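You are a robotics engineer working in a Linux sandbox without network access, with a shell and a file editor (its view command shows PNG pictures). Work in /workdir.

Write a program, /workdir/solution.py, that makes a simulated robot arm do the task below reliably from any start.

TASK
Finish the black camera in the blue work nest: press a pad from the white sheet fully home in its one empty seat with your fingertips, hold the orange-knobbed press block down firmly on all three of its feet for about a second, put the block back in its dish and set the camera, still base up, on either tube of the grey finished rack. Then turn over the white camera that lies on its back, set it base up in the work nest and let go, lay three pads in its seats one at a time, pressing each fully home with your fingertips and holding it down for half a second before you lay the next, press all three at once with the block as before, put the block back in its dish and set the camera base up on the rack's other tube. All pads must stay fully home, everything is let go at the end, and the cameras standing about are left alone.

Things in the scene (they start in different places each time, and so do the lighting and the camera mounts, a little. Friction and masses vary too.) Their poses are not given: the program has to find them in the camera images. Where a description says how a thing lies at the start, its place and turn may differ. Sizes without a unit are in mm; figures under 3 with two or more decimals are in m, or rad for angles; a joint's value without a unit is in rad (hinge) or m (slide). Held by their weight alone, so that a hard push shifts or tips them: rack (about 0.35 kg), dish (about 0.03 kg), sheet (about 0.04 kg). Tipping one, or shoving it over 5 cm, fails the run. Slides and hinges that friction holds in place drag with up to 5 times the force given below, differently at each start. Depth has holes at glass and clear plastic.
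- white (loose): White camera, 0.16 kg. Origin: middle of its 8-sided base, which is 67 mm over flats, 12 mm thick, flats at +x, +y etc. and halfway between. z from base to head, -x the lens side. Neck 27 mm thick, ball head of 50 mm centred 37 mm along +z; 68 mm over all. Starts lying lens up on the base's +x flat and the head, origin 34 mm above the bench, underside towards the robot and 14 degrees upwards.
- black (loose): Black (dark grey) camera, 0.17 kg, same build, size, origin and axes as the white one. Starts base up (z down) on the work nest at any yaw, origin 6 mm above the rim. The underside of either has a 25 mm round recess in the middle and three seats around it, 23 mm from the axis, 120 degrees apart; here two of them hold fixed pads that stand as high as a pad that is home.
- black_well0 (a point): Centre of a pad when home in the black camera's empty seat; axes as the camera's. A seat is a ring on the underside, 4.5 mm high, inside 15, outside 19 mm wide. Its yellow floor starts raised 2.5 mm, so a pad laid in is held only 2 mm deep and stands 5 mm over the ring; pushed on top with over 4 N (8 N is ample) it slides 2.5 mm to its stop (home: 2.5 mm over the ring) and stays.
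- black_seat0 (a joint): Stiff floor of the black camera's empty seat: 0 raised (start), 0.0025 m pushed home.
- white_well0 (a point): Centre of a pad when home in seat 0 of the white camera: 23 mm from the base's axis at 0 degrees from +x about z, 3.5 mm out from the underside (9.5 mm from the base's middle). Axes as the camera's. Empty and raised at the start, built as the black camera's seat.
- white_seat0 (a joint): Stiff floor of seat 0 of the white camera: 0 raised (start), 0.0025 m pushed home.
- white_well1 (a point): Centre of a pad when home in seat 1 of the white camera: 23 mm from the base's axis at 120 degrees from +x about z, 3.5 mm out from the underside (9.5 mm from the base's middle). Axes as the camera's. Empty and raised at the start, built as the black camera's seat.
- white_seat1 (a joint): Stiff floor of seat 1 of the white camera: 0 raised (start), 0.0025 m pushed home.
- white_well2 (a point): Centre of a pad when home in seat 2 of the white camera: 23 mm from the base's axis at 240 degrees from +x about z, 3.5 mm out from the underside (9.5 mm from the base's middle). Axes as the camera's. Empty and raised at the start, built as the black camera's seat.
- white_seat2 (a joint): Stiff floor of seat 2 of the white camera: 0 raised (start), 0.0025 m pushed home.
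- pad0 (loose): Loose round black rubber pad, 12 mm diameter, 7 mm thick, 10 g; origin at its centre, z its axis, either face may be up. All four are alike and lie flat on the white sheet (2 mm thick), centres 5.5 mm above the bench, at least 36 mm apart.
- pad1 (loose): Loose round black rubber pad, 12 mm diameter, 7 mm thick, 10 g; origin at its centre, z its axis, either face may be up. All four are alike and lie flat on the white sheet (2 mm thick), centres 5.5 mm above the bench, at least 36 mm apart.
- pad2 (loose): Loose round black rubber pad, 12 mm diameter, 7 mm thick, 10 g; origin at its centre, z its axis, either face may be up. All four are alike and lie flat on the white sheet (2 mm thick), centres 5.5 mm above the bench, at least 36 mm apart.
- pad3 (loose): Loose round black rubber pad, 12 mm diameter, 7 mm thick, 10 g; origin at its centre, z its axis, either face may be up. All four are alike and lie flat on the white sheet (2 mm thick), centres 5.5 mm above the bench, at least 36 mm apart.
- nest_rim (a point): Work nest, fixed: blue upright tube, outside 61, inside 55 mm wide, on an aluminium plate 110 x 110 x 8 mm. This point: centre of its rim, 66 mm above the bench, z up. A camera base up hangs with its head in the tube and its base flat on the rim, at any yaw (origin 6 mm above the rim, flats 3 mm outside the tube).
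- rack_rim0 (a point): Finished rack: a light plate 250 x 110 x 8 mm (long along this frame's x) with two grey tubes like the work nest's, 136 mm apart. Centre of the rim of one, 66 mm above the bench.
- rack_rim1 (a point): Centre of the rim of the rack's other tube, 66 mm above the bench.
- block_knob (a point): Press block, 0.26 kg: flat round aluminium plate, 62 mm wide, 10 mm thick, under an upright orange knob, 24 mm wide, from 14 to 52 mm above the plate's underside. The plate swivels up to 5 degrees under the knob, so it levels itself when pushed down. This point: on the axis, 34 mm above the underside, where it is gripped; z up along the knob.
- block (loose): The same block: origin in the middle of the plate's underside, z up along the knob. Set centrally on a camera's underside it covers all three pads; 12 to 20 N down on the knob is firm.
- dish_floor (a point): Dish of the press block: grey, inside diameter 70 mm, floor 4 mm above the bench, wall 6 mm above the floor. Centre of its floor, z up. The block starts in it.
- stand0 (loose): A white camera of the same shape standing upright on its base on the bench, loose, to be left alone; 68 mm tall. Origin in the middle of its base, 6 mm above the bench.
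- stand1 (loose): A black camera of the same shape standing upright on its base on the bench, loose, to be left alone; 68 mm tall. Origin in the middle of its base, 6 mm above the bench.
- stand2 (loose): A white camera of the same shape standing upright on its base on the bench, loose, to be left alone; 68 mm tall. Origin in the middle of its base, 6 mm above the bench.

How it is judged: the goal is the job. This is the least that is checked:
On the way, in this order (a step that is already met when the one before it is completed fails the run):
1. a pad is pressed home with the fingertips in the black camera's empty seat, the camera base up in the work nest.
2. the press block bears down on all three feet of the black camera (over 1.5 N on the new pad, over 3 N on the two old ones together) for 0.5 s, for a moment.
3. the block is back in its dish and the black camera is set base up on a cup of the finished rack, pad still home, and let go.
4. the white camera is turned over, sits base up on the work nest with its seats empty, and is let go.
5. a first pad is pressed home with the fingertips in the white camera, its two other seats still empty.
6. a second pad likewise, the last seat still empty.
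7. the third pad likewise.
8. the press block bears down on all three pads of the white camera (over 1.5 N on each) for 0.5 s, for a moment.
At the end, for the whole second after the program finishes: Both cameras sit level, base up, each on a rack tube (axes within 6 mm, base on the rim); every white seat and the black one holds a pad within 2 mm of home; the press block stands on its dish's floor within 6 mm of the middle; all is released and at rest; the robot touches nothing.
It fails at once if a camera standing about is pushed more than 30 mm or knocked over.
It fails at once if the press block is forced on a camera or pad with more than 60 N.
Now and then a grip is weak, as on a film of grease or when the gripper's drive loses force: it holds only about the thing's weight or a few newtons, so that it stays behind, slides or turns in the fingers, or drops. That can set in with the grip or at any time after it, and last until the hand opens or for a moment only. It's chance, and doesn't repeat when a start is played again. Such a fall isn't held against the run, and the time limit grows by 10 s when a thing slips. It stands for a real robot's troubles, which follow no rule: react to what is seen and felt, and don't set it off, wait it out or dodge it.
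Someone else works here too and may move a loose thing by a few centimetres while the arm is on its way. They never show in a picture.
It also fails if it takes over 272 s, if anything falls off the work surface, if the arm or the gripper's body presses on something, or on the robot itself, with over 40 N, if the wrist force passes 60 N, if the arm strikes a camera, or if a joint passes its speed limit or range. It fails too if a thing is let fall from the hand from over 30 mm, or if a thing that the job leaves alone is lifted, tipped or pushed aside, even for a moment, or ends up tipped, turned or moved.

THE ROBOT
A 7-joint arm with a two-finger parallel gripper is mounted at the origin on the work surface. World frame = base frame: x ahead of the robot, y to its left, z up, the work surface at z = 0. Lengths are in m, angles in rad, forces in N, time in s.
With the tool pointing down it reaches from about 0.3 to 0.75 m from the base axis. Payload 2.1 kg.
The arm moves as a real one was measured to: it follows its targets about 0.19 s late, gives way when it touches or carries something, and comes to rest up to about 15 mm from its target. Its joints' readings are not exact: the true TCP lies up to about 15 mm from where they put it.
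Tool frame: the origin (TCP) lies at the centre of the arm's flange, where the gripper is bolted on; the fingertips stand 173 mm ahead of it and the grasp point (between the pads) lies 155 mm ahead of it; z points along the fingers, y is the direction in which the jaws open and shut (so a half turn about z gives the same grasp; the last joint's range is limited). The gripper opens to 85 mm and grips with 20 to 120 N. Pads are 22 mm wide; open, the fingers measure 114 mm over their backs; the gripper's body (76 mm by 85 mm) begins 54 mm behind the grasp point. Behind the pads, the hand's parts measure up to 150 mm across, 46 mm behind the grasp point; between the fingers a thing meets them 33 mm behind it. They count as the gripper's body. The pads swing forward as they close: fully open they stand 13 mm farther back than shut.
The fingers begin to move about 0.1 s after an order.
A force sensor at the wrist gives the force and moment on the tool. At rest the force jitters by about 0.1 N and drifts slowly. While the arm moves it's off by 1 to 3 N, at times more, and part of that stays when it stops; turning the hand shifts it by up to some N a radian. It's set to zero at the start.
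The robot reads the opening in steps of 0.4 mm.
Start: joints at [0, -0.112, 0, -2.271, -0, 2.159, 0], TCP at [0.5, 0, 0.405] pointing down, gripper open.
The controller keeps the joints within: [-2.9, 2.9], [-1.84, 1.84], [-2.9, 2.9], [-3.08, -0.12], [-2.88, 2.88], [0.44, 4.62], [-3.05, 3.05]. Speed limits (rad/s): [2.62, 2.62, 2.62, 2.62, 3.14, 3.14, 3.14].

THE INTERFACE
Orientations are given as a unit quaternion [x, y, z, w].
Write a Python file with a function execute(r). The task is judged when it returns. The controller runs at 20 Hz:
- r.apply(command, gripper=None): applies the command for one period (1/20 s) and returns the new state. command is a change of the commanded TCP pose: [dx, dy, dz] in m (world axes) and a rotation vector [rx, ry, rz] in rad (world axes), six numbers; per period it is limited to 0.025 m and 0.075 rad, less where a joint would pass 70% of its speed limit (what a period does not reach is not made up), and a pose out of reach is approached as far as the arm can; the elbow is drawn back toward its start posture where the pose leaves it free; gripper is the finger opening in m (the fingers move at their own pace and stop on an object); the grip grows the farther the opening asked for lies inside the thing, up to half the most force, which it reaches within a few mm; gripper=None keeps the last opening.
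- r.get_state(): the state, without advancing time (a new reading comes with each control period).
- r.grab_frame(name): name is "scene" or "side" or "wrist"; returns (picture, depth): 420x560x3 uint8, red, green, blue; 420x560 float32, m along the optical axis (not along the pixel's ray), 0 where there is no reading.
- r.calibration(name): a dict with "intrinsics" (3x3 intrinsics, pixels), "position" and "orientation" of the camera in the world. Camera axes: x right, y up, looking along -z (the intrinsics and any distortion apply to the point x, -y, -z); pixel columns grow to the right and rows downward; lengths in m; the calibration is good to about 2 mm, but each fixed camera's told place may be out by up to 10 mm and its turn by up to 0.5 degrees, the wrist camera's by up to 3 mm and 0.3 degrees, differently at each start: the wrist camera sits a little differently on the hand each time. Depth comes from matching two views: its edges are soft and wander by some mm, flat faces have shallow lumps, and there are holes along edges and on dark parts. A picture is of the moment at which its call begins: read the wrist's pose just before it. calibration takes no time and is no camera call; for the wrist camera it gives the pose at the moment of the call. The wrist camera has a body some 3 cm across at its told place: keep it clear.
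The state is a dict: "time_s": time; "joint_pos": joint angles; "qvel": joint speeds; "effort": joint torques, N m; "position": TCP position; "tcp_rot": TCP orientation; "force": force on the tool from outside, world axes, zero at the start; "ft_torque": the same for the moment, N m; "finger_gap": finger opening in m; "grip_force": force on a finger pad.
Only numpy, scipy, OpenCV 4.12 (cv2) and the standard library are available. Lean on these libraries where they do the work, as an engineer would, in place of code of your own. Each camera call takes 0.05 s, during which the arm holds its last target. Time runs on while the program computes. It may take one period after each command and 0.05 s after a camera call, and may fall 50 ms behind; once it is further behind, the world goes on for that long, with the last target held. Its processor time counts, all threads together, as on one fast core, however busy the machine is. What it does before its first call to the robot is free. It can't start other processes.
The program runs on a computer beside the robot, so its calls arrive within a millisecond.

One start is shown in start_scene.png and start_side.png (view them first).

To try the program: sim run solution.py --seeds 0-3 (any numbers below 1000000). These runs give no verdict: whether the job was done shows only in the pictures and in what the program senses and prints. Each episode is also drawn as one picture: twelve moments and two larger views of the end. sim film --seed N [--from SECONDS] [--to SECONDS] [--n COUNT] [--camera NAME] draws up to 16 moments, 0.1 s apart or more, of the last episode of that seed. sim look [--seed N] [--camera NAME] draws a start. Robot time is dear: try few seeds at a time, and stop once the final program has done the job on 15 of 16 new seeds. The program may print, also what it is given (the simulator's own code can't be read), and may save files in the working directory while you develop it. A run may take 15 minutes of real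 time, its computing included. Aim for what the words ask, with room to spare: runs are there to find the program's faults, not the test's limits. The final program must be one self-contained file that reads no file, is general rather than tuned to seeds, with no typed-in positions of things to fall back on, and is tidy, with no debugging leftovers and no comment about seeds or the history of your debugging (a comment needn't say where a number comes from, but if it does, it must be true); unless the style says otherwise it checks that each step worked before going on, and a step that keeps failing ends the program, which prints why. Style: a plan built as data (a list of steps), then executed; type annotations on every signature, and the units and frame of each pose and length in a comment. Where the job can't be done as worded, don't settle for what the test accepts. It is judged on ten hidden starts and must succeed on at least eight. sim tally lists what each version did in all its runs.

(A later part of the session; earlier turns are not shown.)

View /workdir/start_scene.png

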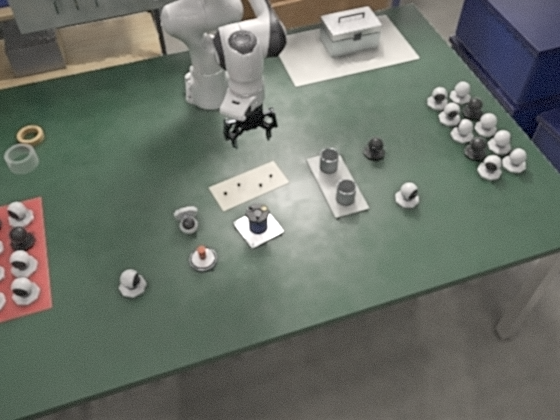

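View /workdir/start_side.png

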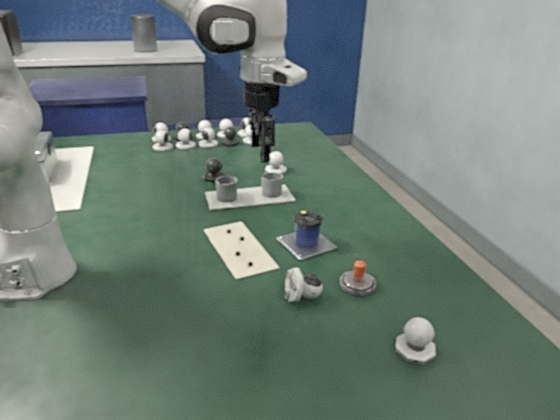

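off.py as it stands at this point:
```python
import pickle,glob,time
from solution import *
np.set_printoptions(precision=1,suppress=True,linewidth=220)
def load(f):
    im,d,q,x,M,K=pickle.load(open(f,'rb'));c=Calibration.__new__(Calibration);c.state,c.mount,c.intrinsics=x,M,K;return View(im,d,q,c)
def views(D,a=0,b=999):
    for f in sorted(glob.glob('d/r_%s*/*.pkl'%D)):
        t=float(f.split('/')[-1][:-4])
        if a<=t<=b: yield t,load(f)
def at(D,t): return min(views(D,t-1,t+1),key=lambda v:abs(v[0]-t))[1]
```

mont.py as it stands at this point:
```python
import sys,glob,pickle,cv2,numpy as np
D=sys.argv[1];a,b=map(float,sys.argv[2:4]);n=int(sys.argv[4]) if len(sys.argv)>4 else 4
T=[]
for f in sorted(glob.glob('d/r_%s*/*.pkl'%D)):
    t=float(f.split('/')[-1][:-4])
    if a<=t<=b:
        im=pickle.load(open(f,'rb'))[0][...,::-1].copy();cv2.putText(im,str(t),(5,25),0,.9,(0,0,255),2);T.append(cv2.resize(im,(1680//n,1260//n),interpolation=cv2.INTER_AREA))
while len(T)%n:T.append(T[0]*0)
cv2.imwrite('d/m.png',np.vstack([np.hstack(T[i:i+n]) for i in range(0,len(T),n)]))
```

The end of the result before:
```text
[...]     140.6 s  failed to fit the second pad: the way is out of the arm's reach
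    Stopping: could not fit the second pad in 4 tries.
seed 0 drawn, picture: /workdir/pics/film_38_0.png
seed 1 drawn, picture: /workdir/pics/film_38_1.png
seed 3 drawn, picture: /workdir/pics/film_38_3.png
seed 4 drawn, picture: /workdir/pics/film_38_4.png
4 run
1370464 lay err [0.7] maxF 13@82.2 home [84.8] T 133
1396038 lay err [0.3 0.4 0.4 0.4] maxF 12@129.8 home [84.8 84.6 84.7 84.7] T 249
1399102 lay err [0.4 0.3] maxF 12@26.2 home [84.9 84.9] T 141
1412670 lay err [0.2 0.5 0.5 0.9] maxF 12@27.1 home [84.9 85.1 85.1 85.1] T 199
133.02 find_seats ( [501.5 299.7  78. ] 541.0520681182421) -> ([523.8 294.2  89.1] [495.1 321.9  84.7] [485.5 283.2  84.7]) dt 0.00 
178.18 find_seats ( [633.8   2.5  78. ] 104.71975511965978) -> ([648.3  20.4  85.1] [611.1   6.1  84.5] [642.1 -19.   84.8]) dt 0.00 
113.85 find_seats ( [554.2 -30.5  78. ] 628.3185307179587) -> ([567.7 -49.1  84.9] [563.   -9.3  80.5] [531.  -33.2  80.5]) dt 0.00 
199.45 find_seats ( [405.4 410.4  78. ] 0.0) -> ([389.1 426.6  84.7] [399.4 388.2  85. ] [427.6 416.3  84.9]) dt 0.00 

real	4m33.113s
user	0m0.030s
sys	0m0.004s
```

```bash
cd /workdir; f(){ awk "\$1>$2&&\$1<$3" d/r_$1*/trace.txt | grep -v " look " | cut -c1-190; echo; }; f 1399 124 141; f 137 24 75 | grep -v "settle ( 12"; f 137 111 114;  python3 - <<'E'
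from off import *
L=pickle.load(open('d/r_1399102/log.p','rb'))
np.set_printoptions(precision=2)
for l in L[-300::30]+L[-1:]: print(l[0]['time_s'],l[0]['joint_pos'],l[1])
E
python3 mont.py 1396 194.3 201
```

View /workdir/d/m.png

```text
124.15 settle ( 2.0) -> True dt 0.30 tip [508.8 -58.6 104.1] err [ 0.1  0.3 -0.9] gap 25.9 gf 0 F [0.3 0.3 0.2] yt [-6.6  0. ]
124.20 find_pad_axis ( [439.2 -50.8   2. ]) -> [-991.9 -126.6    0. ] dt 0.00 
128.70 settle ( 12.0) -> True dt 0.10 tip [438.7 -51.1 104.5] err [-0.5 -0.3 -0.5] gap 25.9 gf 0 F [2.4 1.9 0.2] yt [-172.7    0. ]
130.00 settle ( 2.0) -> True dt 0.55 tip [438.8 -51.   21.7] err [-0.5 -0.2 -0.3] gap 25.9 gf 0 F [2.8 2.2 0.5] yt [-172.7    0. ]
130.60 settle ( 2.0) -> True dt 0.35 tip [438.  -51.   11.3] err [-1.2 -0.2 -0.7] gap 25.9 gf 0 F [2.7 2.2 0.2] yt [-172.7    0. ]
131.50 settle ( 0.6) -> True dt 0.45 tip [438.8 -51.2   5.1] err [-0.4 -0.3 -0.1] gap 25.9 gf 0 F [2.3 1.4 0.3] yt [-172.7    0. ]
131.85 set_fingers ( 9.000000000000002) -> None dt 0.35 tip [438.8 -51.2   5.1] err [-0.4 -0.4 -0.1] gap 9.6 gf 21 F [2.5 1.6 0.9] yt [-172.7    0. ]
137.95 settle ( 3.0) -> True dt 0.10 tip [439.6 -49.3  32.7] err [ 0.3  1.5 -0.3] gap 9.6 gf 21 F [2.1 2.2 0.6] yt [-172.7  -45.8]
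139.15 settle ( 2.0) -> True dt 0.45 tip [439.4 -50.   12.5] err [ 0.2  0.8 -0.5] gap 9.6 gf 21 F [1.9 1.6 0.5] yt [-172.7  -45.8]
139.50 set_fingers ( 26.0) -> None dt 0.35 tip [438.  -50.4  11.9] err [-1.3  0.4 -1.1] gap 25.9 gf 0 F [1.5 2.1 0.6] yt [-172.7  -45.8]
140.55 settle ( 12.0) -> True dt 0.30 tip [440.6 -51.6 108. ] err [ 1.3 -0.8  3. ] gap 25.9 gf 0 F [2.3 2.1 1.1] yt [-172.7  -45.8]
140.55 ## 140.6 s  failed to fit the second pad: the way is out of the arm's reach
140.55 ## 140.6 s  failed to fit the second pad: the way is out of the arm's reach
140.55 ## 140.6 s  failed to fit the second pad: the way is out of the arm's reach
140.55 ## Stopping: could not fit the second pad in 4 tries.

24.57 settle ( 2.0) -> True dt 0.30 tip [521.8 -71.9 104. ] err [-0.3 -0.2 -1. ] gap 25.9 gf 0 F [-0.2  0.1 -0.1] yt [-7.8  0. ]
24.62 find_pad_axis ( [452.7 -62.2   2. ]) -> [-990.3  138.6    0. ] dt 0.00 
26.82 settle ( 2.0) -> True dt 0.50 tip [453.  -62.4  22. ] err [ 0.3 -0.2 -0. ] gap 25.9 gf 0 F [ 0.1 -0.3 -0. ] yt [-8.  0.]
27.42 settle ( 2.0) -> True dt 0.35 tip [452.1 -62.4  11.4] err [-0.6 -0.2 -0.6] gap 25.9 gf 0 F [ 0.   0.2 -0. ] yt [-8.  0.]
28.12 settle ( 0.6) -> True dt 0.25 tip [452.7 -62.6   5.2] err [ 0.  -0.3  0. ] gap 25.9 gf 0 F [0.2 0.1 0.4] yt [-8.  0.]
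28.47 set_fingers ( 9.000000000000002) -> None dt 0.35 tip [452.8 -62.6   5.3] err [ 0.1 -0.4  0.1] gap 9.2 gf 15 F [0.4 0.  0.2] yt [-8.  0.]
30.67 settle ( 3.0) -> True dt 0.10 tip [451.2 -62.6  32.6] err [-1.5 -0.3 -0.4] gap 9.2 gf 15 F [ 0.8  0.4 -1.5] yt [ -8.  -45.8]
31.67 settle ( 2.0) -> True dt 0.25 tip [452.4 -62.7  12.1] err [-0.3 -0.4 -0.9] gap 9.2 gf 15 F [ 0.4  0.  -1.6] yt [ -8.  -45.8]
32.02 set_fingers ( 26.0) -> None dt 0.35 tip [453.  -62.8  12.2] err [ 0.3 -0.5 -0.8] gap 25.9 gf 0 F [ 0.2  0.5 -1.4] yt [ -8.  -45.8]
34.97 settle ( 2.0) -> True dt 0.40 tip [453.5 -62.  105. ] err [0.8 0.2 0. ] gap 25.9 gf 0 F [ 0.1 -0.2  0.3] yt [-7.8  0. ]
35.02 find_pads () -> (([ 430.  -145.5    2. ] 6.935178302228451) ([453.6 -62.7   2. ] 10.847946628928185) ([ 466.2 -110.     2. ] 6.906341761350632)) dt 0.00 
36.32 settle ( 2.0) -> True dt 0.55 tip [464.  -64.3  32. ] err [ 0.5 -0.2  0. ] gap 25.9 gf 0 F [-0.3  0.2 -0.2] yt [-7.9  0. ]
36.37 find_pads () -> (([ 429.8 -145.6    2. ] 7.039598189294338) ([453.3 -63.    2. ] 10.932983830571175)) dt 0.00 
36.37 ##  36.4 s  failed to fit the black camera's pad: the pad stands on edge
37.97 settle ( 2.0) -> True dt 0.35 tip [454. -63. 105.] err [ 0.7  0.  -0. ] gap 25.9 gf 0 F [-0.2  0.3  0.1] yt [-7.9  0. ]
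38.02 find_pads () -> (([ 430.  -145.5    2. ] 7.076222449541092) ([453.8 -62.7   2. ] 10.743641294538975) ([ 466.3 -109.9    2. ] 6.900902837514877)) dt 0.00 
39.32 settle ( 2.0) -> True dt 0.55 tip [464.1 -64.3  32. ] err [ 0.5 -0.2 -0. ] gap 25.9 gf 0 F [-0.2  0.2 -0.1] yt [-7.9  0. ]
39.37 find_pads () -> (([ 430.  -145.5    2. ] 7.080633193254471) ([453.3 -63.    2. ] 10.898565873503685)) dt 0.00 
41.32 settle ( 2.0) -> True dt 0.35 tip [522.3 -72.3 104.2] err [-0.4  0.3 -0.8] gap 25.9 gf 0 F [-0.1  0.3  0.5] yt [-7.9  0. ]
41.37 find_pad_axis ( [453.3 -63.    2. ]) -> [-939.3 -343.2    0. ] dt 0.00 
46.82 settle ( 2.0) -> True dt 0.55 tip [452.6 -63.4  21.6] err [-0.7 -0.4 -0.4] gap 25.9 gf 0 F [-2.5  2.8  0.4] yt [-159.9    0. ]
47.42 settle ( 2.0) -> True dt 0.35 tip [452.2 -63.   11.4] err [-1.1 -0.1 -0.6] gap 25.9 gf 0 F [-2.8  2.5  0.4] yt [-159.9    0. ]
48.27 settle ( 0.6) -> True dt 0.40 tip [453.  -63.2   5.1] err [-0.3 -0.2 -0.1] gap 25.9 gf 0 F [-2.4  2.5  0.4] yt [-159.9    0. ]
48.62 set_fingers ( 9.000000000000002) -> None dt 0.35 tip [453.  -63.2   5.1] err [-0.3 -0.2 -0.1] gap 9.6 gf 21 F [-2.5  2.7  0.9] yt [-159.9    0. ]
56.82 settle ( 3.0) -> True dt 2.05 tip [453.3 -63.6  33.3] err [-0.  -0.7  0.3] gap 9.6 gf 21 F [-3.5  2.2 -1. ] yt [-159.9  -45.8]
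57.82 settle ( 2.0) -> True dt 0.25 tip [453.4 -62.1  14.2] err [0.1 0.9 1.2] gap 9.6 gf 21 F [-3.2  2.9 -0.7] yt [-159.9  -45.8]
58.17 set_fingers ( 26.0) -> None dt 0.35 tip [453.1 -63.1  12.6] err [-0.2 -0.1 -0.4] gap 25.9 gf 0 F [-3.5  2.8 -0.9] yt [-159.9  -45.8]
66.87 settle ( 2.0) -> True dt 0.30 tip [454.7 -63.4 105.3] err [ 1.4 -0.4  0.3] gap 25.9 gf 0 F [-0.   0.4 -0.2] yt [-7.9  0. ]
66.92 find_pads () -> (([ 430.1 -145.2    2. ] 7.1427104994654655) ([446.3 -66.2   2. ] 7.165105547755957) ([ 466.2 -109.7    2. ] 7.042252458631992)) dt 0.00 
68.17 settle ( 2.0) -> True dt 0.50 tip [456.5 -67.4  31.9] err [ 0.3  0.2 -0.1] gap 25.9 gf 0 F [-0.1  0.3  0. ] yt [-8.4  0. ]
68.22 find_pads () -> (([ 429.8 -145.1    2. ] 6.931269075721502) ([446.1 -66.1   2. ] 6.946702487766743)) dt 0.00 
68.97 settle ( 2.0) -> True dt 0.30 tip [445.9 -65.5  11.7] err [-0.1  0.6 -0.3] gap 25.9 gf 0 F [-0.1 -0.1  0.6] yt [-8.4  0. ]
71.37 settle ( 0.6) -> True dt 1.95 tip [446.2 -66.3   5.2] err [ 0.2 -0.3  0. ] gap 25.9 gf 0 F [-0.1 -0.2 -0. ] yt [-8.4  0. ]
71.72 set_fingers ( 9.000000000000002) -> None dt 0.35 tip [446.3 -66.    5.1] err [ 0.2  0.1 -0.1] gap 9.2 gf 15 F [ 0.5 -0.1  1.2] yt [-8.4  0. ]
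74.37 settle ( 2.0) -> True dt 0.30 tip [554.6  63.6 104.7] err [-0.3 -0.7 -0.3] gap 9.2 gf 15 F [0.2 0.3 0.2] yt [7.4 0. ]
74.42 find_raised_floors () -> (([538.3  65.1  80.5] [ -73.9   62.3 1000. ])) dt 0.00 

111.17 ## 111.2 s  failed to set the camera on the rack: it slipped out of the fingers
112.12 settle ( 2.0) -> True dt 0.25 tip [537.3  72.6 150.3] err [1.1 0.5 0.3] gap 57.2 gf 0 F [ 0.3  0.1 -0. ] yt [7.7 0. ]
112.17 find_upturned ( [516.4  69.5  66. ]) -> ([516.   71.3  78. ] 436.3323129985824) dt 0.00 
112.17 find_raised_floors () -> () dt 0.00 
112.17 find_seats ( [516.   71.3  78. ] 436.3323129985824) -> ([537.6  63.4  89. ] [512.   93.9  84.8] [498.4  56.5  84.8]) dt 0.00 
113.17 settle ( 3.0) -> True dt 0.25 tip [515.4  70.9  77.3] err [-0.6 -0.4 -2. ] gap 84.8 gf 0 F [0.9 1.3 0. ] yt [25.  0.]

125.6 [-0.11  0.1  -0.01 -2.38 -0.03  2.48  0.52] [ 0.49 -0.06  0.1  -0.78  0.  ]
127.1 [-0.1   0.01 -0.02 -2.49 -0.03  2.5   1.93] [ 0.46 -0.05  0.1  -2.22  0.  ]
128.6 [-0.1  -0.05 -0.02 -2.57 -0.03  2.52  2.89] [ 0.44 -0.05  0.1  -3.01  0.  ]
130.1 [-0.11  0.18 -0.01 -2.58 -0.03  2.76  2.91] [ 0.44 -0.05  0.02 -3.01  0.  ]
131.6 [-0.11  0.23 -0.01 -2.57 -0.03  2.8   2.91] [ 0.44 -0.05  0.01 -3.01  0.  ]
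133.1 [-0.11  0.18 -0.01 -2.61 -0.01  2.83  2.9 ] [ 0.44 -0.05  0.02 -3.01 -0.06]
134.6 [-0.57  0.18  0.49 -2.77  0.37  3.21  2.54] [ 0.44 -0.05  0.02 -3.01 -0.32]
136.1 [-1.02  0.42  0.76 -2.93  0.01  3.77  2.62] [ 0.44 -0.05  0.03 -3.01 -0.62]
137.6 [-0.87  0.6   0.49 -2.93 -0.25  4.14  2.67] [ 0.44 -0.05  0.03 -3.01 -0.8 ]
139.1 [-0.76  0.69  0.37 -2.89 -0.29  4.21  2.69] [ 0.44 -0.05  0.01 -3.01 -0.8 ]
140.55 [-0.83  0.21  0.43 -3.03 -0.44  3.99  2.98] [ 0.44 -0.05  0.1  -3.01 -0.8 ]
```

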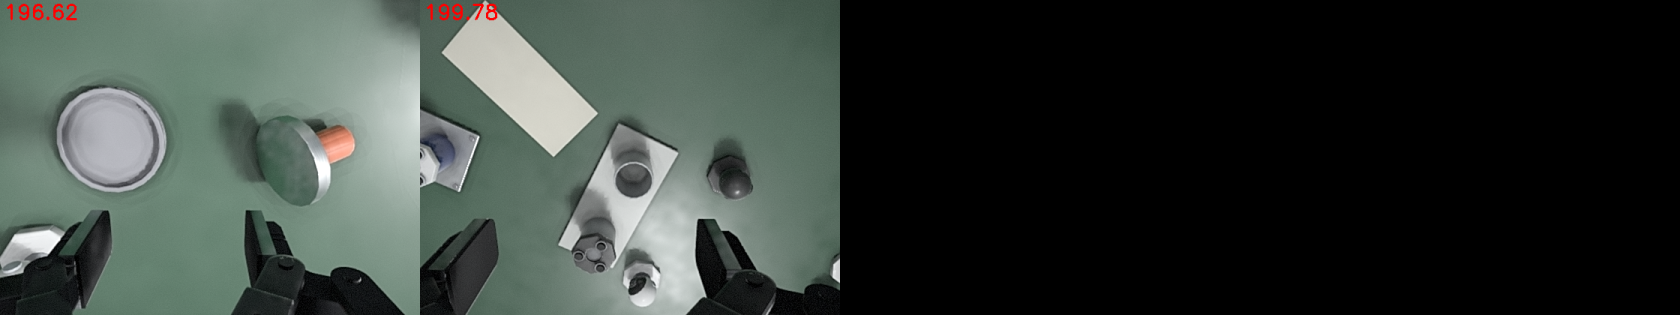

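```bash
cd /workdir && cat -n solution.py | sed -n 1,620p
```

```bash
cd /workdir && cat -n solution.py | sed -n 620,1250p
```

```text
     1	"""Fit rubber pads to two cameras, press them with the block and rack the cameras.
     2	
     3	Units are m, rad, N and s unless a comment says otherwise.
     4	World frame: the robot's base, z up, bench at z = 0.
     5	Tool frame: the flange, z along the fingers, y along the jaws' travel.
     6	A hand pose is [x, y, z, yaw, tilt]: the world place of the shut fingertips, the heading of the
     7	tool's x axis, and the angle by which the fingers lean from straight down towards that heading.
     8	
     9	Everything is found with the wrist camera. Each picture also refines an estimate of the joints'
    10	reading errors and the camera's mount, so that pictures and moves agree across the bench.
    11	"""
    12	from functools import partial
    13	from typing import Any, Callable, NamedTuple, Optional, Sequence
    14	
    15	import cv2
    16	import numpy as np
    17	from scipy import ndimage
    18	from scipy.optimize import approx_fprime, least_squares
    19	from scipy.spatial.transform import Rotation
    20	
    21	Array = np.ndarray
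    22	UP = np.array([0.0, 0.0, 1.0])  # world
    23	
    24	# Heights above the bench (m, world).
    25	RIM_Z = 0.066
    26	UNDERSIDE_Z = 0.078  # of a camera hanging in a tube
    27	SEAT_FLOOR_Z = UNDERSIDE_Z + 0.0025  # while raised
    28	SEAT_RING_Z = UNDERSIDE_Z + 0.0045
    29	PAD_HOME_Z = UNDERSIDE_Z + 0.007  # top of a pad that is home
    30	SHEET_Z = 0.002
    31	PLATE_Z = 0.008
    32	DISH_FLOOR_Z = 0.004
    33	LYING_Z = 0.034  # origin of a lying camera
    34	CLEAR_Z = 0.105  # whatever travels above this clears everything on the bench
    35	
    36	# Sizes of the things (m, rad; in their own frames).
    37	PAD_WIDTH, PAD_THICK, PAD_BEVEL = 0.012, 0.007, 0.001
    38	BASE_WIDTH, BASE_THICK = 0.067, 0.012
    39	SEAT_CIRCLE = 0.023  # radius
    40	NECK_RADIUS, HEAD_RADIUS, HEAD_OFFSET = 0.0135, 0.025, 0.037
    41	LYING_TILT = np.radians(76.0)  # of a lying camera's axis from straight down
    42	TUBE_RADIUS, TUBE_SPACING = 0.029, 0.136  # radius to the middle of the wall
    43	DISH_RADIUS = 0.0365  # likewise
    44	KNOB_WIDTH, KNOB_TOP, BLOCK_THICK = 0.024, 0.052, 0.010
    45	
    46	# The hand (m, tool frame).
    47	TIP = np.array([0.0, 0.0, 0.173])  # shut fingertips
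    48	FINGER_WIDTH = 0.022
    49	OPEN = 0.085
    50	PAD_OPENING = 0.026
    51	PAD_PROTRUSION = 0.0032  # of a gripped pad beyond the fingertips
    52	BASE_DEPTH = 0.016  # of a gripped base's middle behind the fingertips
    53	LYING_BASE_DEPTH = 0.008  # likewise for a lying camera, whose base reaches towards the palm
    54	KNOB_DEPTH = 0.035  # of a gripped knob's top behind the fingertips
    55	
    56	# The arm: modified Denavit-Hartenberg rows (a in m, d in m, sine of the twist), joints in rad.
    57	LINKS = [(0, 0.333, 0), (0, 0, -1), (0, 0.316, 1), (0.0825, 0, 1), (-0.0825, 0.384, -1), (0, 0, 1),
    58	         (0.088, 0.107, 1)]
    59	START_JOINTS = np.array([0, -0.112, 0, -2.271, 0, 2.159, 0])
    60	JOINT_MIN = np.array([-2.9, -1.84, -2.9, -3.08, -2.88, 0.44, -3.05])
    61	JOINT_MAX = np.array([2.9, 1.84, 2.9, -0.12, 2.88, 4.62, 3.05])
    62	EASY_RADIUS = 0.55  # m from the base axis, where the hand turns most freely
    63	# It behaves as a joint spring beside a Cartesian spring, with dry friction in every joint.
    64	JOINT_STIFFNESS = np.diag([40.0, 30, 50, 25, 35, 25, 10])  # N m / rad
    65	TOOL_STIFFNESS = np.diag([400.0, 400, 400, 15, 15, 15])  # N / m, N m / rad
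    66	JOINT_FRICTION = np.array([0.72, 1.0, 0.7, 0.68, 0.75, 0.7, 0.29])  # N m
    67	FRICTION_SHARE = np.array([0.65, 1.1, 0.65, 1.1, 0.95, 0.95, 0.95])  # that a command makes up for
    68	LOOK_AHEAD = np.array([0.15, 0.105, 0.15, 0.105, 0.105, 0.105, 0.105])  # s until a command takes hold
    69	HAND_GIVE = 4e-5  # m / N by which a pressing hand seems lower than it is
    70	HAND_SAG = 2.2  # N of the hand's weight that the arm does not carry by itself
    71	
    72	# Pressing (N, s).
    73	PAD_FORCE, PAD_HOLD = 26.0, 0.8  # a stiff seat floor drags with up to 20 N
    74	BLOCK_FORCE, BLOCK_HOLD = 16.0, 1.2
    75	BUMP_FORCE = 15.0  # stops a move
    76	PAD_WEIGHT, CAMERA_WEIGHT, BLOCK_WEIGHT = 0.1, 1.6, 2.55
    77	
    78	# Hand poses from which the reachable bench is searched: (radius in m, azimuth in rad), world.
    79	SURVEY_SWEEPS = [[(0.47, 0.5), (0.55, 0.0), (0.52, -0.45)],
    80	                 [(0.58, -0.8), (0.60, -0.27), (0.60, 0.27), (0.58, 0.8), (0.38, 0.4), (0.38, -0.4)]]
    81	SURVEY_Z = 0.40  # m, world
    82	TRIES = 4  # per step
    83	
    84	
    85	class StepFailed(Exception):
    86	    """A step's check did not pass; the step may be tried again."""
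    87	
    88	
    89	class Slipped(StepFailed):
    90	    """The thing in the hand is gone."""
    91	
    92	
    93	class CameraFell(StepFailed):
    94	    """A finished camera is no longer in a tube, so its work has to be gone over again."""
    95	
    96	
    97	# ---------------------------------------------------------------- geometry
    98	
    99	def frame(rotation: Array, origin: Sequence[float]) -> Array:
   100	    """4x4 transform from a rotation matrix and an origin (m)."""
   101	    result = np.eye(4)
   102	    result[:3, :3], result[:3, 3] = rotation, origin
   103	    return result
   104	
   105	
   106	def to_parent(pose: Array, points: Array) -> Array:
   107	    """Points (m) given in a 4x4 frame, in that frame's parent."""
   108	    return points @ pose[:3, :3].T + pose[:3, 3]
   109	
   110	
   111	def to_local(pose: Array, points: Array) -> Array:
   112	    """Points (m) given in a 4x4 frame's parent, in that frame."""
   113	    return (points - pose[:3, 3]) @ pose[:3, :3]
   114	
   115	
   116	def twist(goal: Array, start: Array) -> Array:
   117	    """Shift (m) and rotation vector (rad), world axes, from one 4x4 frame to another."""
   118	    turn = Rotation.from_matrix(goal[:3, :3] @ start[:3, :3].T)
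   119	    return np.r_[goal[:3, 3] - start[:3, 3], turn.as_rotvec()]
   120	
   121	
   122	def pointing(yaw: float, tilt: float = 0.0) -> Array:
   123	    """World rotation whose z axis leans `tilt` from straight down towards the heading `yaw`."""
   124	    return Rotation.from_euler("ZYX", [yaw, -tilt, np.pi]).as_matrix()
   125	
   126	
   127	def hand_pose(point: Array, yaw: float, tilt: float = 0.0, tool_point: Array = TIP) -> Array:
   128	    """The hand pose that puts `tool_point` (m, tool) at `point` (m, world)."""
   129	    return np.r_[point + pointing(yaw, tilt) @ (TIP - tool_point), yaw, tilt]
   130	
   131	
   132	def tool_frame(pose: Array) -> Array:
   133	    """The tool's 4x4 world frame at a hand pose."""
   134	    rotation = pointing(pose[3], pose[4])
   135	    return frame(rotation, pose[:3] - rotation @ TIP)
   136	
   137	
   138	def backed_off(pose: Array) -> Array:
   139	    """A hand pose drawn back along the fingers and upwards, clear of a base just let go."""
   140	    return np.r_[pose[:3] + 0.03 * (UP - pointing(pose[3], pose[4])[:, 2]), pose[3:]]
   141	
   142	
   143	def at_height(place: Array, z: float) -> Array:
   144	    """A world point or hand pose moved to the height z (m)."""
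   145	    return np.r_[place[:2], z, place[3:]]
   146	
   147	
   148	def apart(points: Array, point: Array) -> Array:
   149	    """Horizontal distance (m) of one or more world points from another."""
   150	    return np.linalg.norm(points[..., :2] - point[:2], axis=-1)
   151	
   152	
   153	def azimuth(point: Array) -> float:
   154	    """Heading (rad) of a world point from the robot's base."""
   155	    return float(np.arctan2(point[1], point[0]))
   156	
   157	
   158	def nearest_turn(angle: float, wanted: float, period: float) -> float:
   159	    """The angle (rad) shifted by whole periods to lie nearest the wanted one."""
   160	    return angle - period * round((angle - wanted) / period)
   161	
   162	
   163	def finger_reach(gap: float) -> float:
   164	    """Tool z (m) of the fingertips at an opening (m); they swing on links 57 mm long."""
   165	    return TIP[2] - 0.0568 + float(np.sqrt(0.0571 ** 2 - (gap / 2 - 0.0062) ** 2))
   166	
   167	
   168	def link_frames(joints: Array) -> Array:
   169	    """The seven links' 4x4 world frames; the last is the tool's."""
   170	    frames, pose = [], np.eye(4)
   171	    for (a, d, s), cos, sin in zip(LINKS, np.cos(joints), np.sin(joints)):
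   172	        c = 1 - abs(s)
   173	        pose = pose @ [[cos, -sin, 0, a], [sin * c, cos * c, -s, -s * d], [sin * s, cos * s, c, c * d],
   174	                       [0, 0, 0, 1]]
   175	        frames.append(pose)
   176	    return np.array(frames)
   177	
   178	
   179	def flange(joints: Array) -> Array:
   180	    """The tool's 4x4 world frame."""
   181	    return link_frames(joints)[-1]
   182	
   183	
   184	def jacobian(joints: Array, tool_point: Sequence[float] = (0, 0, 0)) -> Array:
   185	    """6x7 Jacobian, world axes, of a point (m, tool)."""
   186	    frames = link_frames(joints)
   187	    axes, levers = frames[:, :3, 2], to_parent(frames[-1], np.array(tool_point)) - frames[:, :3, 3]
   188	    return np.vstack([np.cross(axes, levers).T, axes.T])
   189	
   190	
   191	def joint_path(joints: Array, start: Array, goal: Array, count: int = 12) -> Array:
   192	    """Joint angles (rad) at even steps along the straight way between two hand poses."""
   193	    path = []
   194	    for pose in np.linspace(start, goal, count + 1):
   195	        for _ in range(2):
   196	            joints = joints + np.linalg.pinv(jacobian(joints)) @ twist(tool_frame(pose), flange(joints))
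   197	        path.append(joints)
   198	    return np.array(path)
   199	
   200	
   201	def ease(path: Array) -> float:
   202	    """How far a joint path keeps from singularities and joint stops; 1 or more is ample."""
   203	    dexterity = min(np.linalg.svd(jacobian(joints), compute_uv=False)[-1] for joints in path[1:])
   204	    margin = np.minimum(path[1:] - JOINT_MIN, JOINT_MAX - path[1:]).min()
   205	    return float(min(dexterity / 0.11, margin / 0.15))
   206	
   207	
   208	def clearance(pose: Array, gap: float, points: Array) -> float:
   209	    """Least distance (m) from world points to the hand at a hand pose and opening (m)."""
   210	    boxes = np.array([  # centre and half size (m, tool)
   211	        [[0, 0, 0.150], [0.011, gap / 2 + 0.015, 0.023]],  # fingers
   212	        [[0, 0, 0.120], [0.020, gap / 2 + 0.035, 0.015]],  # finger links
   213	        [[0, 0, 0.085], [0.020, 0.075, 0.025]],  # knuckles
   214	        [[0, 0, 0.050], [0.038, 0.043, 0.051]],  # body
   215	        [[-0.076, -0.013, 0.030], [0.020, 0.020, 0.020]],  # wrist camera
   216	        [[0, 0, -0.085], [0.060, 0.060, 0.085]]])  # wrist
   217	    outside = np.abs(to_local(tool_frame(pose), points)[:, None] - boxes[:, 0]) - boxes[:, 1]
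   218	    return float(np.linalg.norm(np.maximum(outside, 0), axis=-1).min(initial=1.0))
   219	
   220	
   221	# ---------------------------------------------------------------- calibration and pictures
   222	
   223	class Calibration:
   224	    """Kalman estimate of what is wrong with the joint readings and the wrist camera's told pose.
   225	
   226	    State: 0-6 joint offsets (rad), 7-9 mount shift (m) and 10-12 mount turn (rad) in the camera's
   227	    frame, 13 depth scale error, 14-15 a landmark's x and y (m, world).
   228	    """
   229	
   230	    def __init__(self, r: Any) -> None:
   231	        told = r.calibration("wrist")
   232	        self.intrinsics = np.array(told["intrinsics"])
   233	        optical = Rotation.from_quat(told["orientation"]).as_matrix() @ np.diag([1, -1, -1])
   234	        self.mount = np.linalg.inv(flange(r.get_state()["joint_pos"])) @ frame(optical, told["position"])
   235	        self.state = np.zeros(16)
   236	        self.covariance = np.diag(np.r_[1e-4, [0.015] * 6, [0.002] * 3, [0.003] * 3, 0.004, 1, 1] ** 2)
   237	
   238	    def tool(self, joints: Array, state: Array) -> Array:
   239	        """The tool's true 4x4 world frame at the joint readings."""
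   240	        return flange(joints + state[:7])
   241	
   242	    def camera(self, joints: Array, state: Array) -> Array:
   243	        """The wrist camera's true 4x4 world frame (x right, y down, z ahead)."""
   244	        error = frame(Rotation.from_rotvec(state[10:13]).as_matrix(), state[7:10])
   245	        return self.tool(joints, state) @ self.mount @ error
   246	
   247	    def update(self, residual: Callable[[Array], Array], noise: float) -> None:
   248	        """Take in a measurement: residual(state) should be zero, give or take `noise`."""
   249	        self.covariance[1:7, 1:7] += np.eye(6) * 1e-4 ** 2
   250	        state = self.state
   251	        for _ in range(2):
   252	            slope = np.atleast_2d(approx_fprime(state, residual, 1e-6))
   253	            spread = slope @ self.covariance @ slope.T + np.eye(len(slope)) * noise ** 2
   254	            gain = np.linalg.solve(spread, slope @ self.covariance).T
   255	            state = self.state + gain @ (slope @ (state - self.state) - residual(state))
   256	        self.state, self.covariance = state, self.covariance - gain @ spread @ gain.T
   257	
   258	
   259	class View:
   260	    """One wrist picture, with the world point (m) of every pixel."""
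   261	
   262	    def __init__(self, picture: Array, depth: Array, joints: Array, calibration: Calibration) -> None:
   263	        self.rgb = picture.astype(np.float32)
   264	        self.depth, self.valid = depth, depth > 0
   265	        self.joints, self.calibration = joints, calibration
   266	        rows, columns = np.indices(depth.shape)
   267	        self.rays = np.dstack([columns, rows, np.ones(depth.shape)]) @ np.linalg.inv(calibration.intrinsics).T
   268	        self.register()
   269	
   270	    def register(self) -> None:
   271	        """Place the picture in the world by the present calibration; pixels without depth get z = -1."""
   272	        state = self.calibration.state
   273	        self.tool = self.calibration.tool(self.joints, state)
   274	        self.camera = self.calibration.camera(self.joints, state)
   275	        self.points = to_parent(self.camera, self.rays * (self.depth * (1 + state[13]))[..., None])
   276	        self.height = self.points[..., 2]
   277	        self.height[~self.valid] = -1.0
   278	
   279	    def level(self) -> None:
   280	        """Refine the calibration from the green bench, which is the plane z = 0."""
   281	        sample = np.s_[::5, ::5]
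   282	        red, green, blue = np.moveaxis(self.rgb[sample], -1, 0)
   283	        bench = (green > red + 6) & (green > blue) & (np.abs(self.height[sample]) < 0.035)
   284	        if bench.sum() < 500:
   285	            return
   286	        world = self.points[sample][bench]
   287	        plane, flat = np.c_[world[:, :2], np.ones(len(world))], np.ones(len(world), bool)
   288	        for _ in range(3):
< truncated lines 289-378 >
...r + 1e-12), -1, 1)
   379	    outside = np.linalg.norm(offsets - along[..., None] * smear, axis=-1) - 0.97 * PAD_WIDTH / 2
   380	    outer, inner = (outside > 0) & (outside < band), (outside <= 0) & (outside > -band)
   381	    score = cv2.filter2D(shade, -1, np.float32(outer / outer.sum() - inner / inner.sum()))
   382	    score[np.linalg.norm(offsets, axis=-1) > 0.0035] = -np.inf
   383	    return middle + np.r_[offsets.reshape(-1, 2)[score.argmax()], 0] if score.max() > 0.1 else None
   384	
   385	
   386	def find_pads(view: View) -> list[Pad]:
   387	    """Dark things of a pad's size that stand proud of flat surroundings."""
   388	    size = int(0.024 * view.calibration.intrinsics[0, 0] / view.camera[2, 3]) | 1  # pixels
   389	    height = np.float32(view.height)
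   390	    height = np.where(view.valid, height, cv2.morphologyEx(height, cv2.MORPH_CLOSE, np.ones((9, 9))))
   391	    proud = cv2.morphologyEx(height, cv2.MORPH_TOPHAT, np.ones((size, size)))
   392	    pads = []
   393	    for window, mask in patches((proud > 0.004) & (proud < 0.016), size ** 2 // 12, size // 3):
   394	        around = view.valid[window] & (ndimage.distance_transform_edt(~mask) > size / 6)
   395	        if around.sum() < 10:
   396	            continue
   397	        ground, top = np.median(height[window][around]), np.percentile(height[window][mask], 75)
   398	        colour, backdrop = np.median(view.rgb[window][mask], axis=0), np.median(view.rgb[window][around], axis=0)
   399	        if not (-0.005 < ground < PAD_HOME_Z and 0.004 < top - ground < 0.015
   400	                and np.mean(np.abs(height[window][around] - ground) < 0.002) > 0.5
   401	                and colour[1] < max(0.7 * backdrop[1], 100) and np.ptp(colour) < 25):
   402	            continue
   403	        level = min((SHEET_Z, PLATE_Z, UNDERSIDE_Z), key=lambda z: abs(z - ground))
   404	        if ground < 0.004 and backdrop[1] > backdrop[0] + 4:
   405	            level = 0.0
   406	        elif abs(level - ground) > 0.003:
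   407	            level = float(ground)
   408	        centre, area, corners = outline(view.on_plane(view.rays[window][mask], level + PAD_THICK / 2))
   409	        if 45e-6 < area < 320e-6 and apart(corners, centre).max() < 0.012:
   410	            middle = match_pad(view, np.r_[centre, level + PAD_THICK / 2])
   411	            if middle is not None:
   412	                pads.append(Pad(at_height(middle, level), float(top - ground)))
   413	    return pads
   414	
   415	
   416	def find_pad_axis(view: View, foot: Array) -> Array:
   417	    """Level unit vector (world) along the axis of a pad that stands on edge, seen from straight above."""
   418	    offsets = np.moveaxis(np.mgrid[-45:46, -45:46], 0, -1) * 0.0002  # m
   419	    shade = view.brightness(foot + np.dstack([offsets, np.full(offsets.shape[:2], PAD_WIDTH / 2)]))
   420	    body = offsets[shade <= np.percentile(shade, 20)]
   421	    return np.r_[np.linalg.eigh(np.cov(body.T))[1][:, 0], 0]
   422	
   423	
   424	def find_knob(view: View) -> Optional[Array]:
   425	    """Middle of the orange knob's top (m, world)."""
   426	    red, green, blue = np.moveaxis(view.rgb, -1, 0)
   427	    orange = (red > 1.25 * green) & (green > 1.08 * blue) & (view.height > 0.03) & (view.height < 0.15)
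   428	    for window, mask in sorted(patches(orange, 120), key=lambda patch: -patch[1].sum()):
   429	        top = np.percentile(view.height[window][mask], 85)
   430	        cap = mask & (view.height[window] > top - 0.004)
   431	        centre, area, _ = outline(view.on_plane(view.rays[window][cap], top))
   432	        if 200e-6 < area < 700e-6:
   433	            return np.r_[centre, np.median(view.height[window][cap])]
   434	    return None
   435	
   436	
   437	def find_upturned(view: View, tube: Array) -> Optional[tuple[Array, float]]:
   438	    """A camera level on a tube's rim: middle of its underside (m, world) and heading of a flat (rad)."""
   439	    high = (view.height > UNDERSIDE_Z - 0.004) & (view.height < PAD_HOME_Z + 0.006)
   440	    near = np.uint8(high & (apart(view.points, tube) < 0.05))
   441	    points = view.points[cv2.medianBlur(near, 7) & near > 0]
   442	    if len(points) < 500 or np.mean(np.abs(points[:, 2] - UNDERSIDE_Z) < 0.0025) < 0.45:
   443	        return None
   444	    centre, area, corners = outline(points)
   445	    if not 3000e-6 < area < 4600e-6:
   446	        return None
   447	    angles = np.radians(np.arange(360))
   448	    extents = (corners @ [np.cos(angles), np.sin(angles)]).max(0)
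   449	    return np.r_[centre, UNDERSIDE_Z], float(angles[extents.reshape(8, 45).sum(0).argmin()])
   450	
   451	
   452	def find_seats(view: View, middle: Array, flat: float) -> list[Array]:
   453	    """An upturned camera's three seats (m, world), each at the height of its floor or of the pad in it."""
   454	    points = view.cloud(UNDERSIDE_Z - 0.004, PAD_HOME_Z + 0.009)
   455	    points = points[apart(points, middle) < BASE_WIDTH / 2]
   456	    shift = UNDERSIDE_Z - np.median(points[:, 2])
   457	
   458	    def level(centre: Array, inner: float, outer: float) -> float:
   459	        """Mean height (m, world) between two radii around a centre."""
   460	        distance = apart(points, centre)
   461	        heights = points[(distance >= inner) & (distance < outer), 2]
   462	        return float(heights.mean() + shift) if len(heights) else UNDERSIDE_Z
   463	
   464	    # One of the three seats faces one of the eight flats.
   465	    layouts = [[middle + SEAT_CIRCLE * pointing(flat + np.radians(45 * side + 120 * seat))[:, 0] for seat in range(3)]
   466	               for side in range(8)]
   467	    seats = max(layouts, key=lambda layout: sum(level(seat, 0.006, 0.0095) for seat in layout))
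   468	    floors = [floor for floor, _ in find_raised_floors(view)]
   469	    return [next((floor for floor in floors if apart(floor, seat) < 0.008), at_height(seat, level(seat, 0, 0.003)))
   470	            for seat in seats]
   471	
   472	
   473	def fit_ring(points: Array, guess: Array, radius: float, search: float) -> Optional[Array]:
   474	    """Centre (m, world x and y) of a hollow upright ring among world points, within `search` of a guess."""
   475	    cell = 0.002  # m
   476	    half = int((radius + search) / cell) + 4
   477	    points = points[apart(points, guess) < half * cell]
   478	    edges = (np.arange(-half, half + 2) - 0.5) * cell
   479	    filled = np.histogram2d(*(points[:, :2] - guess[:2]).T, bins=[edges, edges])[0] > 0
   480	    distance = np.hypot(*np.mgrid[-half:half + 1, -half:half + 1]) * cell
   481	    wall, hollow = np.abs(distance - radius) < 0.0025, distance < radius - 0.009
   482	    score = cv2.filter2D(np.float32(filled), -1, np.float32(wall / wall.sum() - hollow / hollow.sum()),
   483	                         borderType=cv2.BORDER_CONSTANT) * (distance <= search)
   484	    if score.max() < 0.3:
   485	        return None
   486	    centre = guess[:2] + (np.array(np.unravel_index(score.argmax(), score.shape)) - half) * cell
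   487	    cells = guess[:2] + (np.argwhere(filled) - half) * cell
   488	    cells = cells[np.abs(apart(cells, centre) - radius) < 0.007]
   489	    return least_squares(lambda c: apart(cells, c) - radius, centre, loss="soft_l1", f_scale=0.002).x
   490	
   491	
   492	def find_tube(points: Array, guess: Array, search: float) -> Optional[Array]:
   493	    """Centre of an empty tube's rim (m, world) among world points."""
   494	    centre = fit_ring(points[(points[:, 2] > 0.052) & (points[:, 2] < 0.09)], guess, TUBE_RADIUS, search)
   495	    return None if centre is None else np.r_[centre, RIM_Z]
   496	
   497	
   498	def find_dish(view: View, guess: Array) -> Optional[Array]:
   499	    """Centre of the empty dish's floor (m, world)."""
   500	    centre = fit_ring(view.cloud(0.0068, 0.014), guess, DISH_RADIUS, 0.06)
   501	    return None if centre is None else np.r_[centre, DISH_FLOOR_Z]
   502	
   503	
   504	def tall_things(points: Array) -> list[Array]:
   505	    """World points (m) above the bench, split into the separate things they belong to."""
   506	    points = points[(points[:, 2] > 0.02) & (np.linalg.norm(points[:, :2], axis=1) < 0.9)]
   507	    if not len(points):
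   508	        return []
   509	    cells = ((points[:, :2] - points[:, :2].min(0)) / 0.004).astype(int)
   510	    counts = np.zeros(cells.max(0) + 1)
   511	    np.add.at(counts, tuple(cells.T), 1)
   512	    labels = ndimage.label(counts >= 3, np.ones((3, 3)))[0]
   513	    owners = labels[tuple(cells.T)]
   514	    return [points[owners == label] for label in np.flatnonzero(np.bincount(labels.ravel()) > 25) if label]
   515	
   516	
   517	def camera_distance(points: Array) -> Array:
   518	    """Signed distance (m) of points (m, a camera's own frame) from that camera's surface."""
   519	    x, y, z = np.abs(points[:, 0]), np.abs(points[:, 1]), points[:, 2]
   520	    base = np.maximum(np.maximum.reduce([x, y, (x + y) / np.sqrt(2)]) - BASE_WIDTH / 2, np.abs(z) - BASE_THICK / 2)
   521	    neck = np.maximum(np.hypot(x, y) - NECK_RADIUS, np.abs(z - 0.015) - 0.015)
   522	    head = np.linalg.norm(points - [0, 0, HEAD_OFFSET], axis=1) - HEAD_RADIUS
   523	    return np.minimum.reduce([base, neck, head])
   524	
   525	
   526	def find_lying(things: Sequence[Array]) -> Optional[Array]:
   527	    """A lying camera among the things: [x, y, z, yaw], its origin (m, world) and its axis' heading."""
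   528	    best, best_share = None, 0.72
   529	    for thing in things:
   530	        middle = outline(thing)[0]
   531	        if apart(thing, middle).max() > 0.09 or np.ptp(thing[:, :2], axis=0).max() < 0.055:
   532	            continue
   533	        points = thing[::len(thing) // 300 + 1]
   534	
   535	        def misfit(place: Array, points: Array = points) -> Array:
   536	            return camera_distance((points - [place[0], place[1], LYING_Z]) @ pointing(place[2], LYING_TILT))
   537	
   538	        starts = [np.r_[middle - 0.02 * pointing(yaw)[:2, 0], yaw] for yaw in np.radians(np.arange(0, 360, 20))]
   539	        for start in sorted(starts, key=lambda place: np.abs(misfit(place)).mean())[:3]:
   540	            fit = least_squares(misfit, start, loss="soft_l1", f_scale=0.001, x_scale=[1, 1, 30], max_nfev=25)
   541	            share = np.mean(np.abs(fit.fun) < 0.003)
   542	            if share > best_share:
   543	                best, best_share = np.r_[fit.x[:2], LYING_Z, fit.x[2]], share
   544	    return best
   545	
   546	
   547	def find_held_camera(view: View) -> Optional[tuple[Array, float]]:
   548	    """The gripped camera's origin (m, tool) and the hand's tilt (rad) at which its base is level."""
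   549	    points = to_local(view.tool, view.points[view.valid & (view.depth < 0.24)])
   550	    grip = np.array([0, 0, finger_reach(BASE_WIDTH) - BASE_DEPTH])
   551	    points = points[(np.abs(points[:, 1]) < 0.027) & (np.linalg.norm(points - grip, axis=1) < 0.06)][::3, ::2]
   552	    if len(points) < 500:
   553	        return None
   554	    candidates = []
   555	    for tilt in np.radians(np.arange(-86, 30, 2)):
   556	        levels = points @ [-np.sin(tilt), np.cos(tilt)]
   557	        counts, edges = np.histogram(levels, np.arange(levels.min(), levels.max() + 0.002, 0.001))
   558	        peak = edges[np.convolve(counts, [1, 2, 1], "same").argmax()] + 0.0005
   559	        candidates.append(points[np.abs(levels - peak) < 0.0015])
   560	    underside = max(candidates, key=len)
   561	    along = np.linalg.svd(underside - underside.mean(0), full_matrices=False)[2][0]
   562	    along *= np.sign(along[0] - along[1])
   563	    axis = np.array([-along[1], along[0]])
   564	    near, far = np.percentile(underside @ along, [0.5, 99.5])
   565	    if not 0.045 < far - near < 0.078:
   566	        return None
   567	    # The far edge may be out of the picture, so the middle is reckoned from the near one.
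   568	    x, z = along * (near + BASE_WIDTH / 2 + 0.0007) + axis * (np.mean(underside @ axis) + BASE_THICK / 2)
   569	    return np.array([x, 0, z]), float(np.arctan2(along[1], along[0]))
   570	
   571	
   572	def find_held_block(view: View) -> Optional[float]:
   573	    """Tool z (m) of the gripped block's underside."""
   574	    x, y, z = to_local(view.tool, view.points[view.valid & (view.depth < 0.24)]).T
   575	    plate = z[(np.abs(x + 0.02) < 0.004) & (np.abs(y) < 0.012) & (z > TIP[2] - 0.003)]
   576	    return float(np.median(plate)) + BLOCK_THICK if len(plate) > 100 else None
   577	
   578	
   579	def find_fingertips(view: View, edge: Array) -> Optional[Array]:
   580	    """Ray (camera frame) to the end of the shut fingers' dark seam, near `edge` (m, tool), against the sheet."""
   581	    zoom = 4
   582	    seam = 9 * zoom  # its width in enlarged pixels
   583	    column, row = view.pixels(to_parent(view.tool, edge)).astype(int) - [30, 20]
   584	    grey = cv2.resize(view.rgb[row:row + 40, column:column + 60, 0], None, fx=zoom, fy=zoom)
   585	    middle, flank = cv2.blur(grey, (seam - 7, 1)), cv2.blur(grey, (seam // 2 | 1, 1))
   586	    groove = np.minimum(np.roll(flank, seam, 1), np.roll(flank, -seam, 1)) - middle
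   587	    groove[:, :seam] = groove[:, -seam:] = 0
   588	    top = np.argmax(groove.max(1) > 0.6 * groove.max())
   589	    if groove.max() < 40 or not 2 * zoom < top < 36 * zoom:
   590	        return None
   591	    centre = groove[top + zoom].argmax()
   592	    top += np.diff(middle[top - 2 * zoom:top + zoom, centre]).argmin() - 2 * zoom + 1
   593	    across = np.arange(centre - seam + zoom, centre + seam - zoom)
   594	    shades = grey[top + zoom, across]
   595	    dark = across[shades < (shades.min() + shades.max()) / 2]
   596	    pixel = [column + (dark.mean() + 0.5) / zoom - 0.5, row + top / zoom - 0.5, 1]
   597	    return np.linalg.solve(view.calibration.intrinsics, pixel)
   598	
   599	
   600	# ---------------------------------------------------------------- the arm
   601	
   602	class Arm:
   603	    """Moves the fingertips through true world poses and presses with a set force."""
   604	
   605	    def __init__(self, r: Any) -> None:
   606	        self.r = r
   607	        self.state = r.get_state()
   608	        self.calibration = Calibration(r)
   609	        self.commanded = flange(START_JOINTS)  # the controller's target (4x4, by the joint readings)
   610	        self.goal = hand_pose(to_parent(self.commanded, TIP), 0.0)
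   611	        self.trim = np.zeros(7)  # integral torque (N m)
   612	        self.push = 0.0  # N, downwards
   613	        self.free_force = 0.0  # N, upwards, as read with nothing touched
   614	        self.opening = OPEN  # m
   615	        self.held_weight = 0.0  # N, zero while nothing is meant to be in the hand
   616	        self.empty_ticks = self.blocked_ticks = 0
   617	
   618	    @property
   619	    def joints(self) -> Array:
   620	        """True joint angles (rad)."""
```

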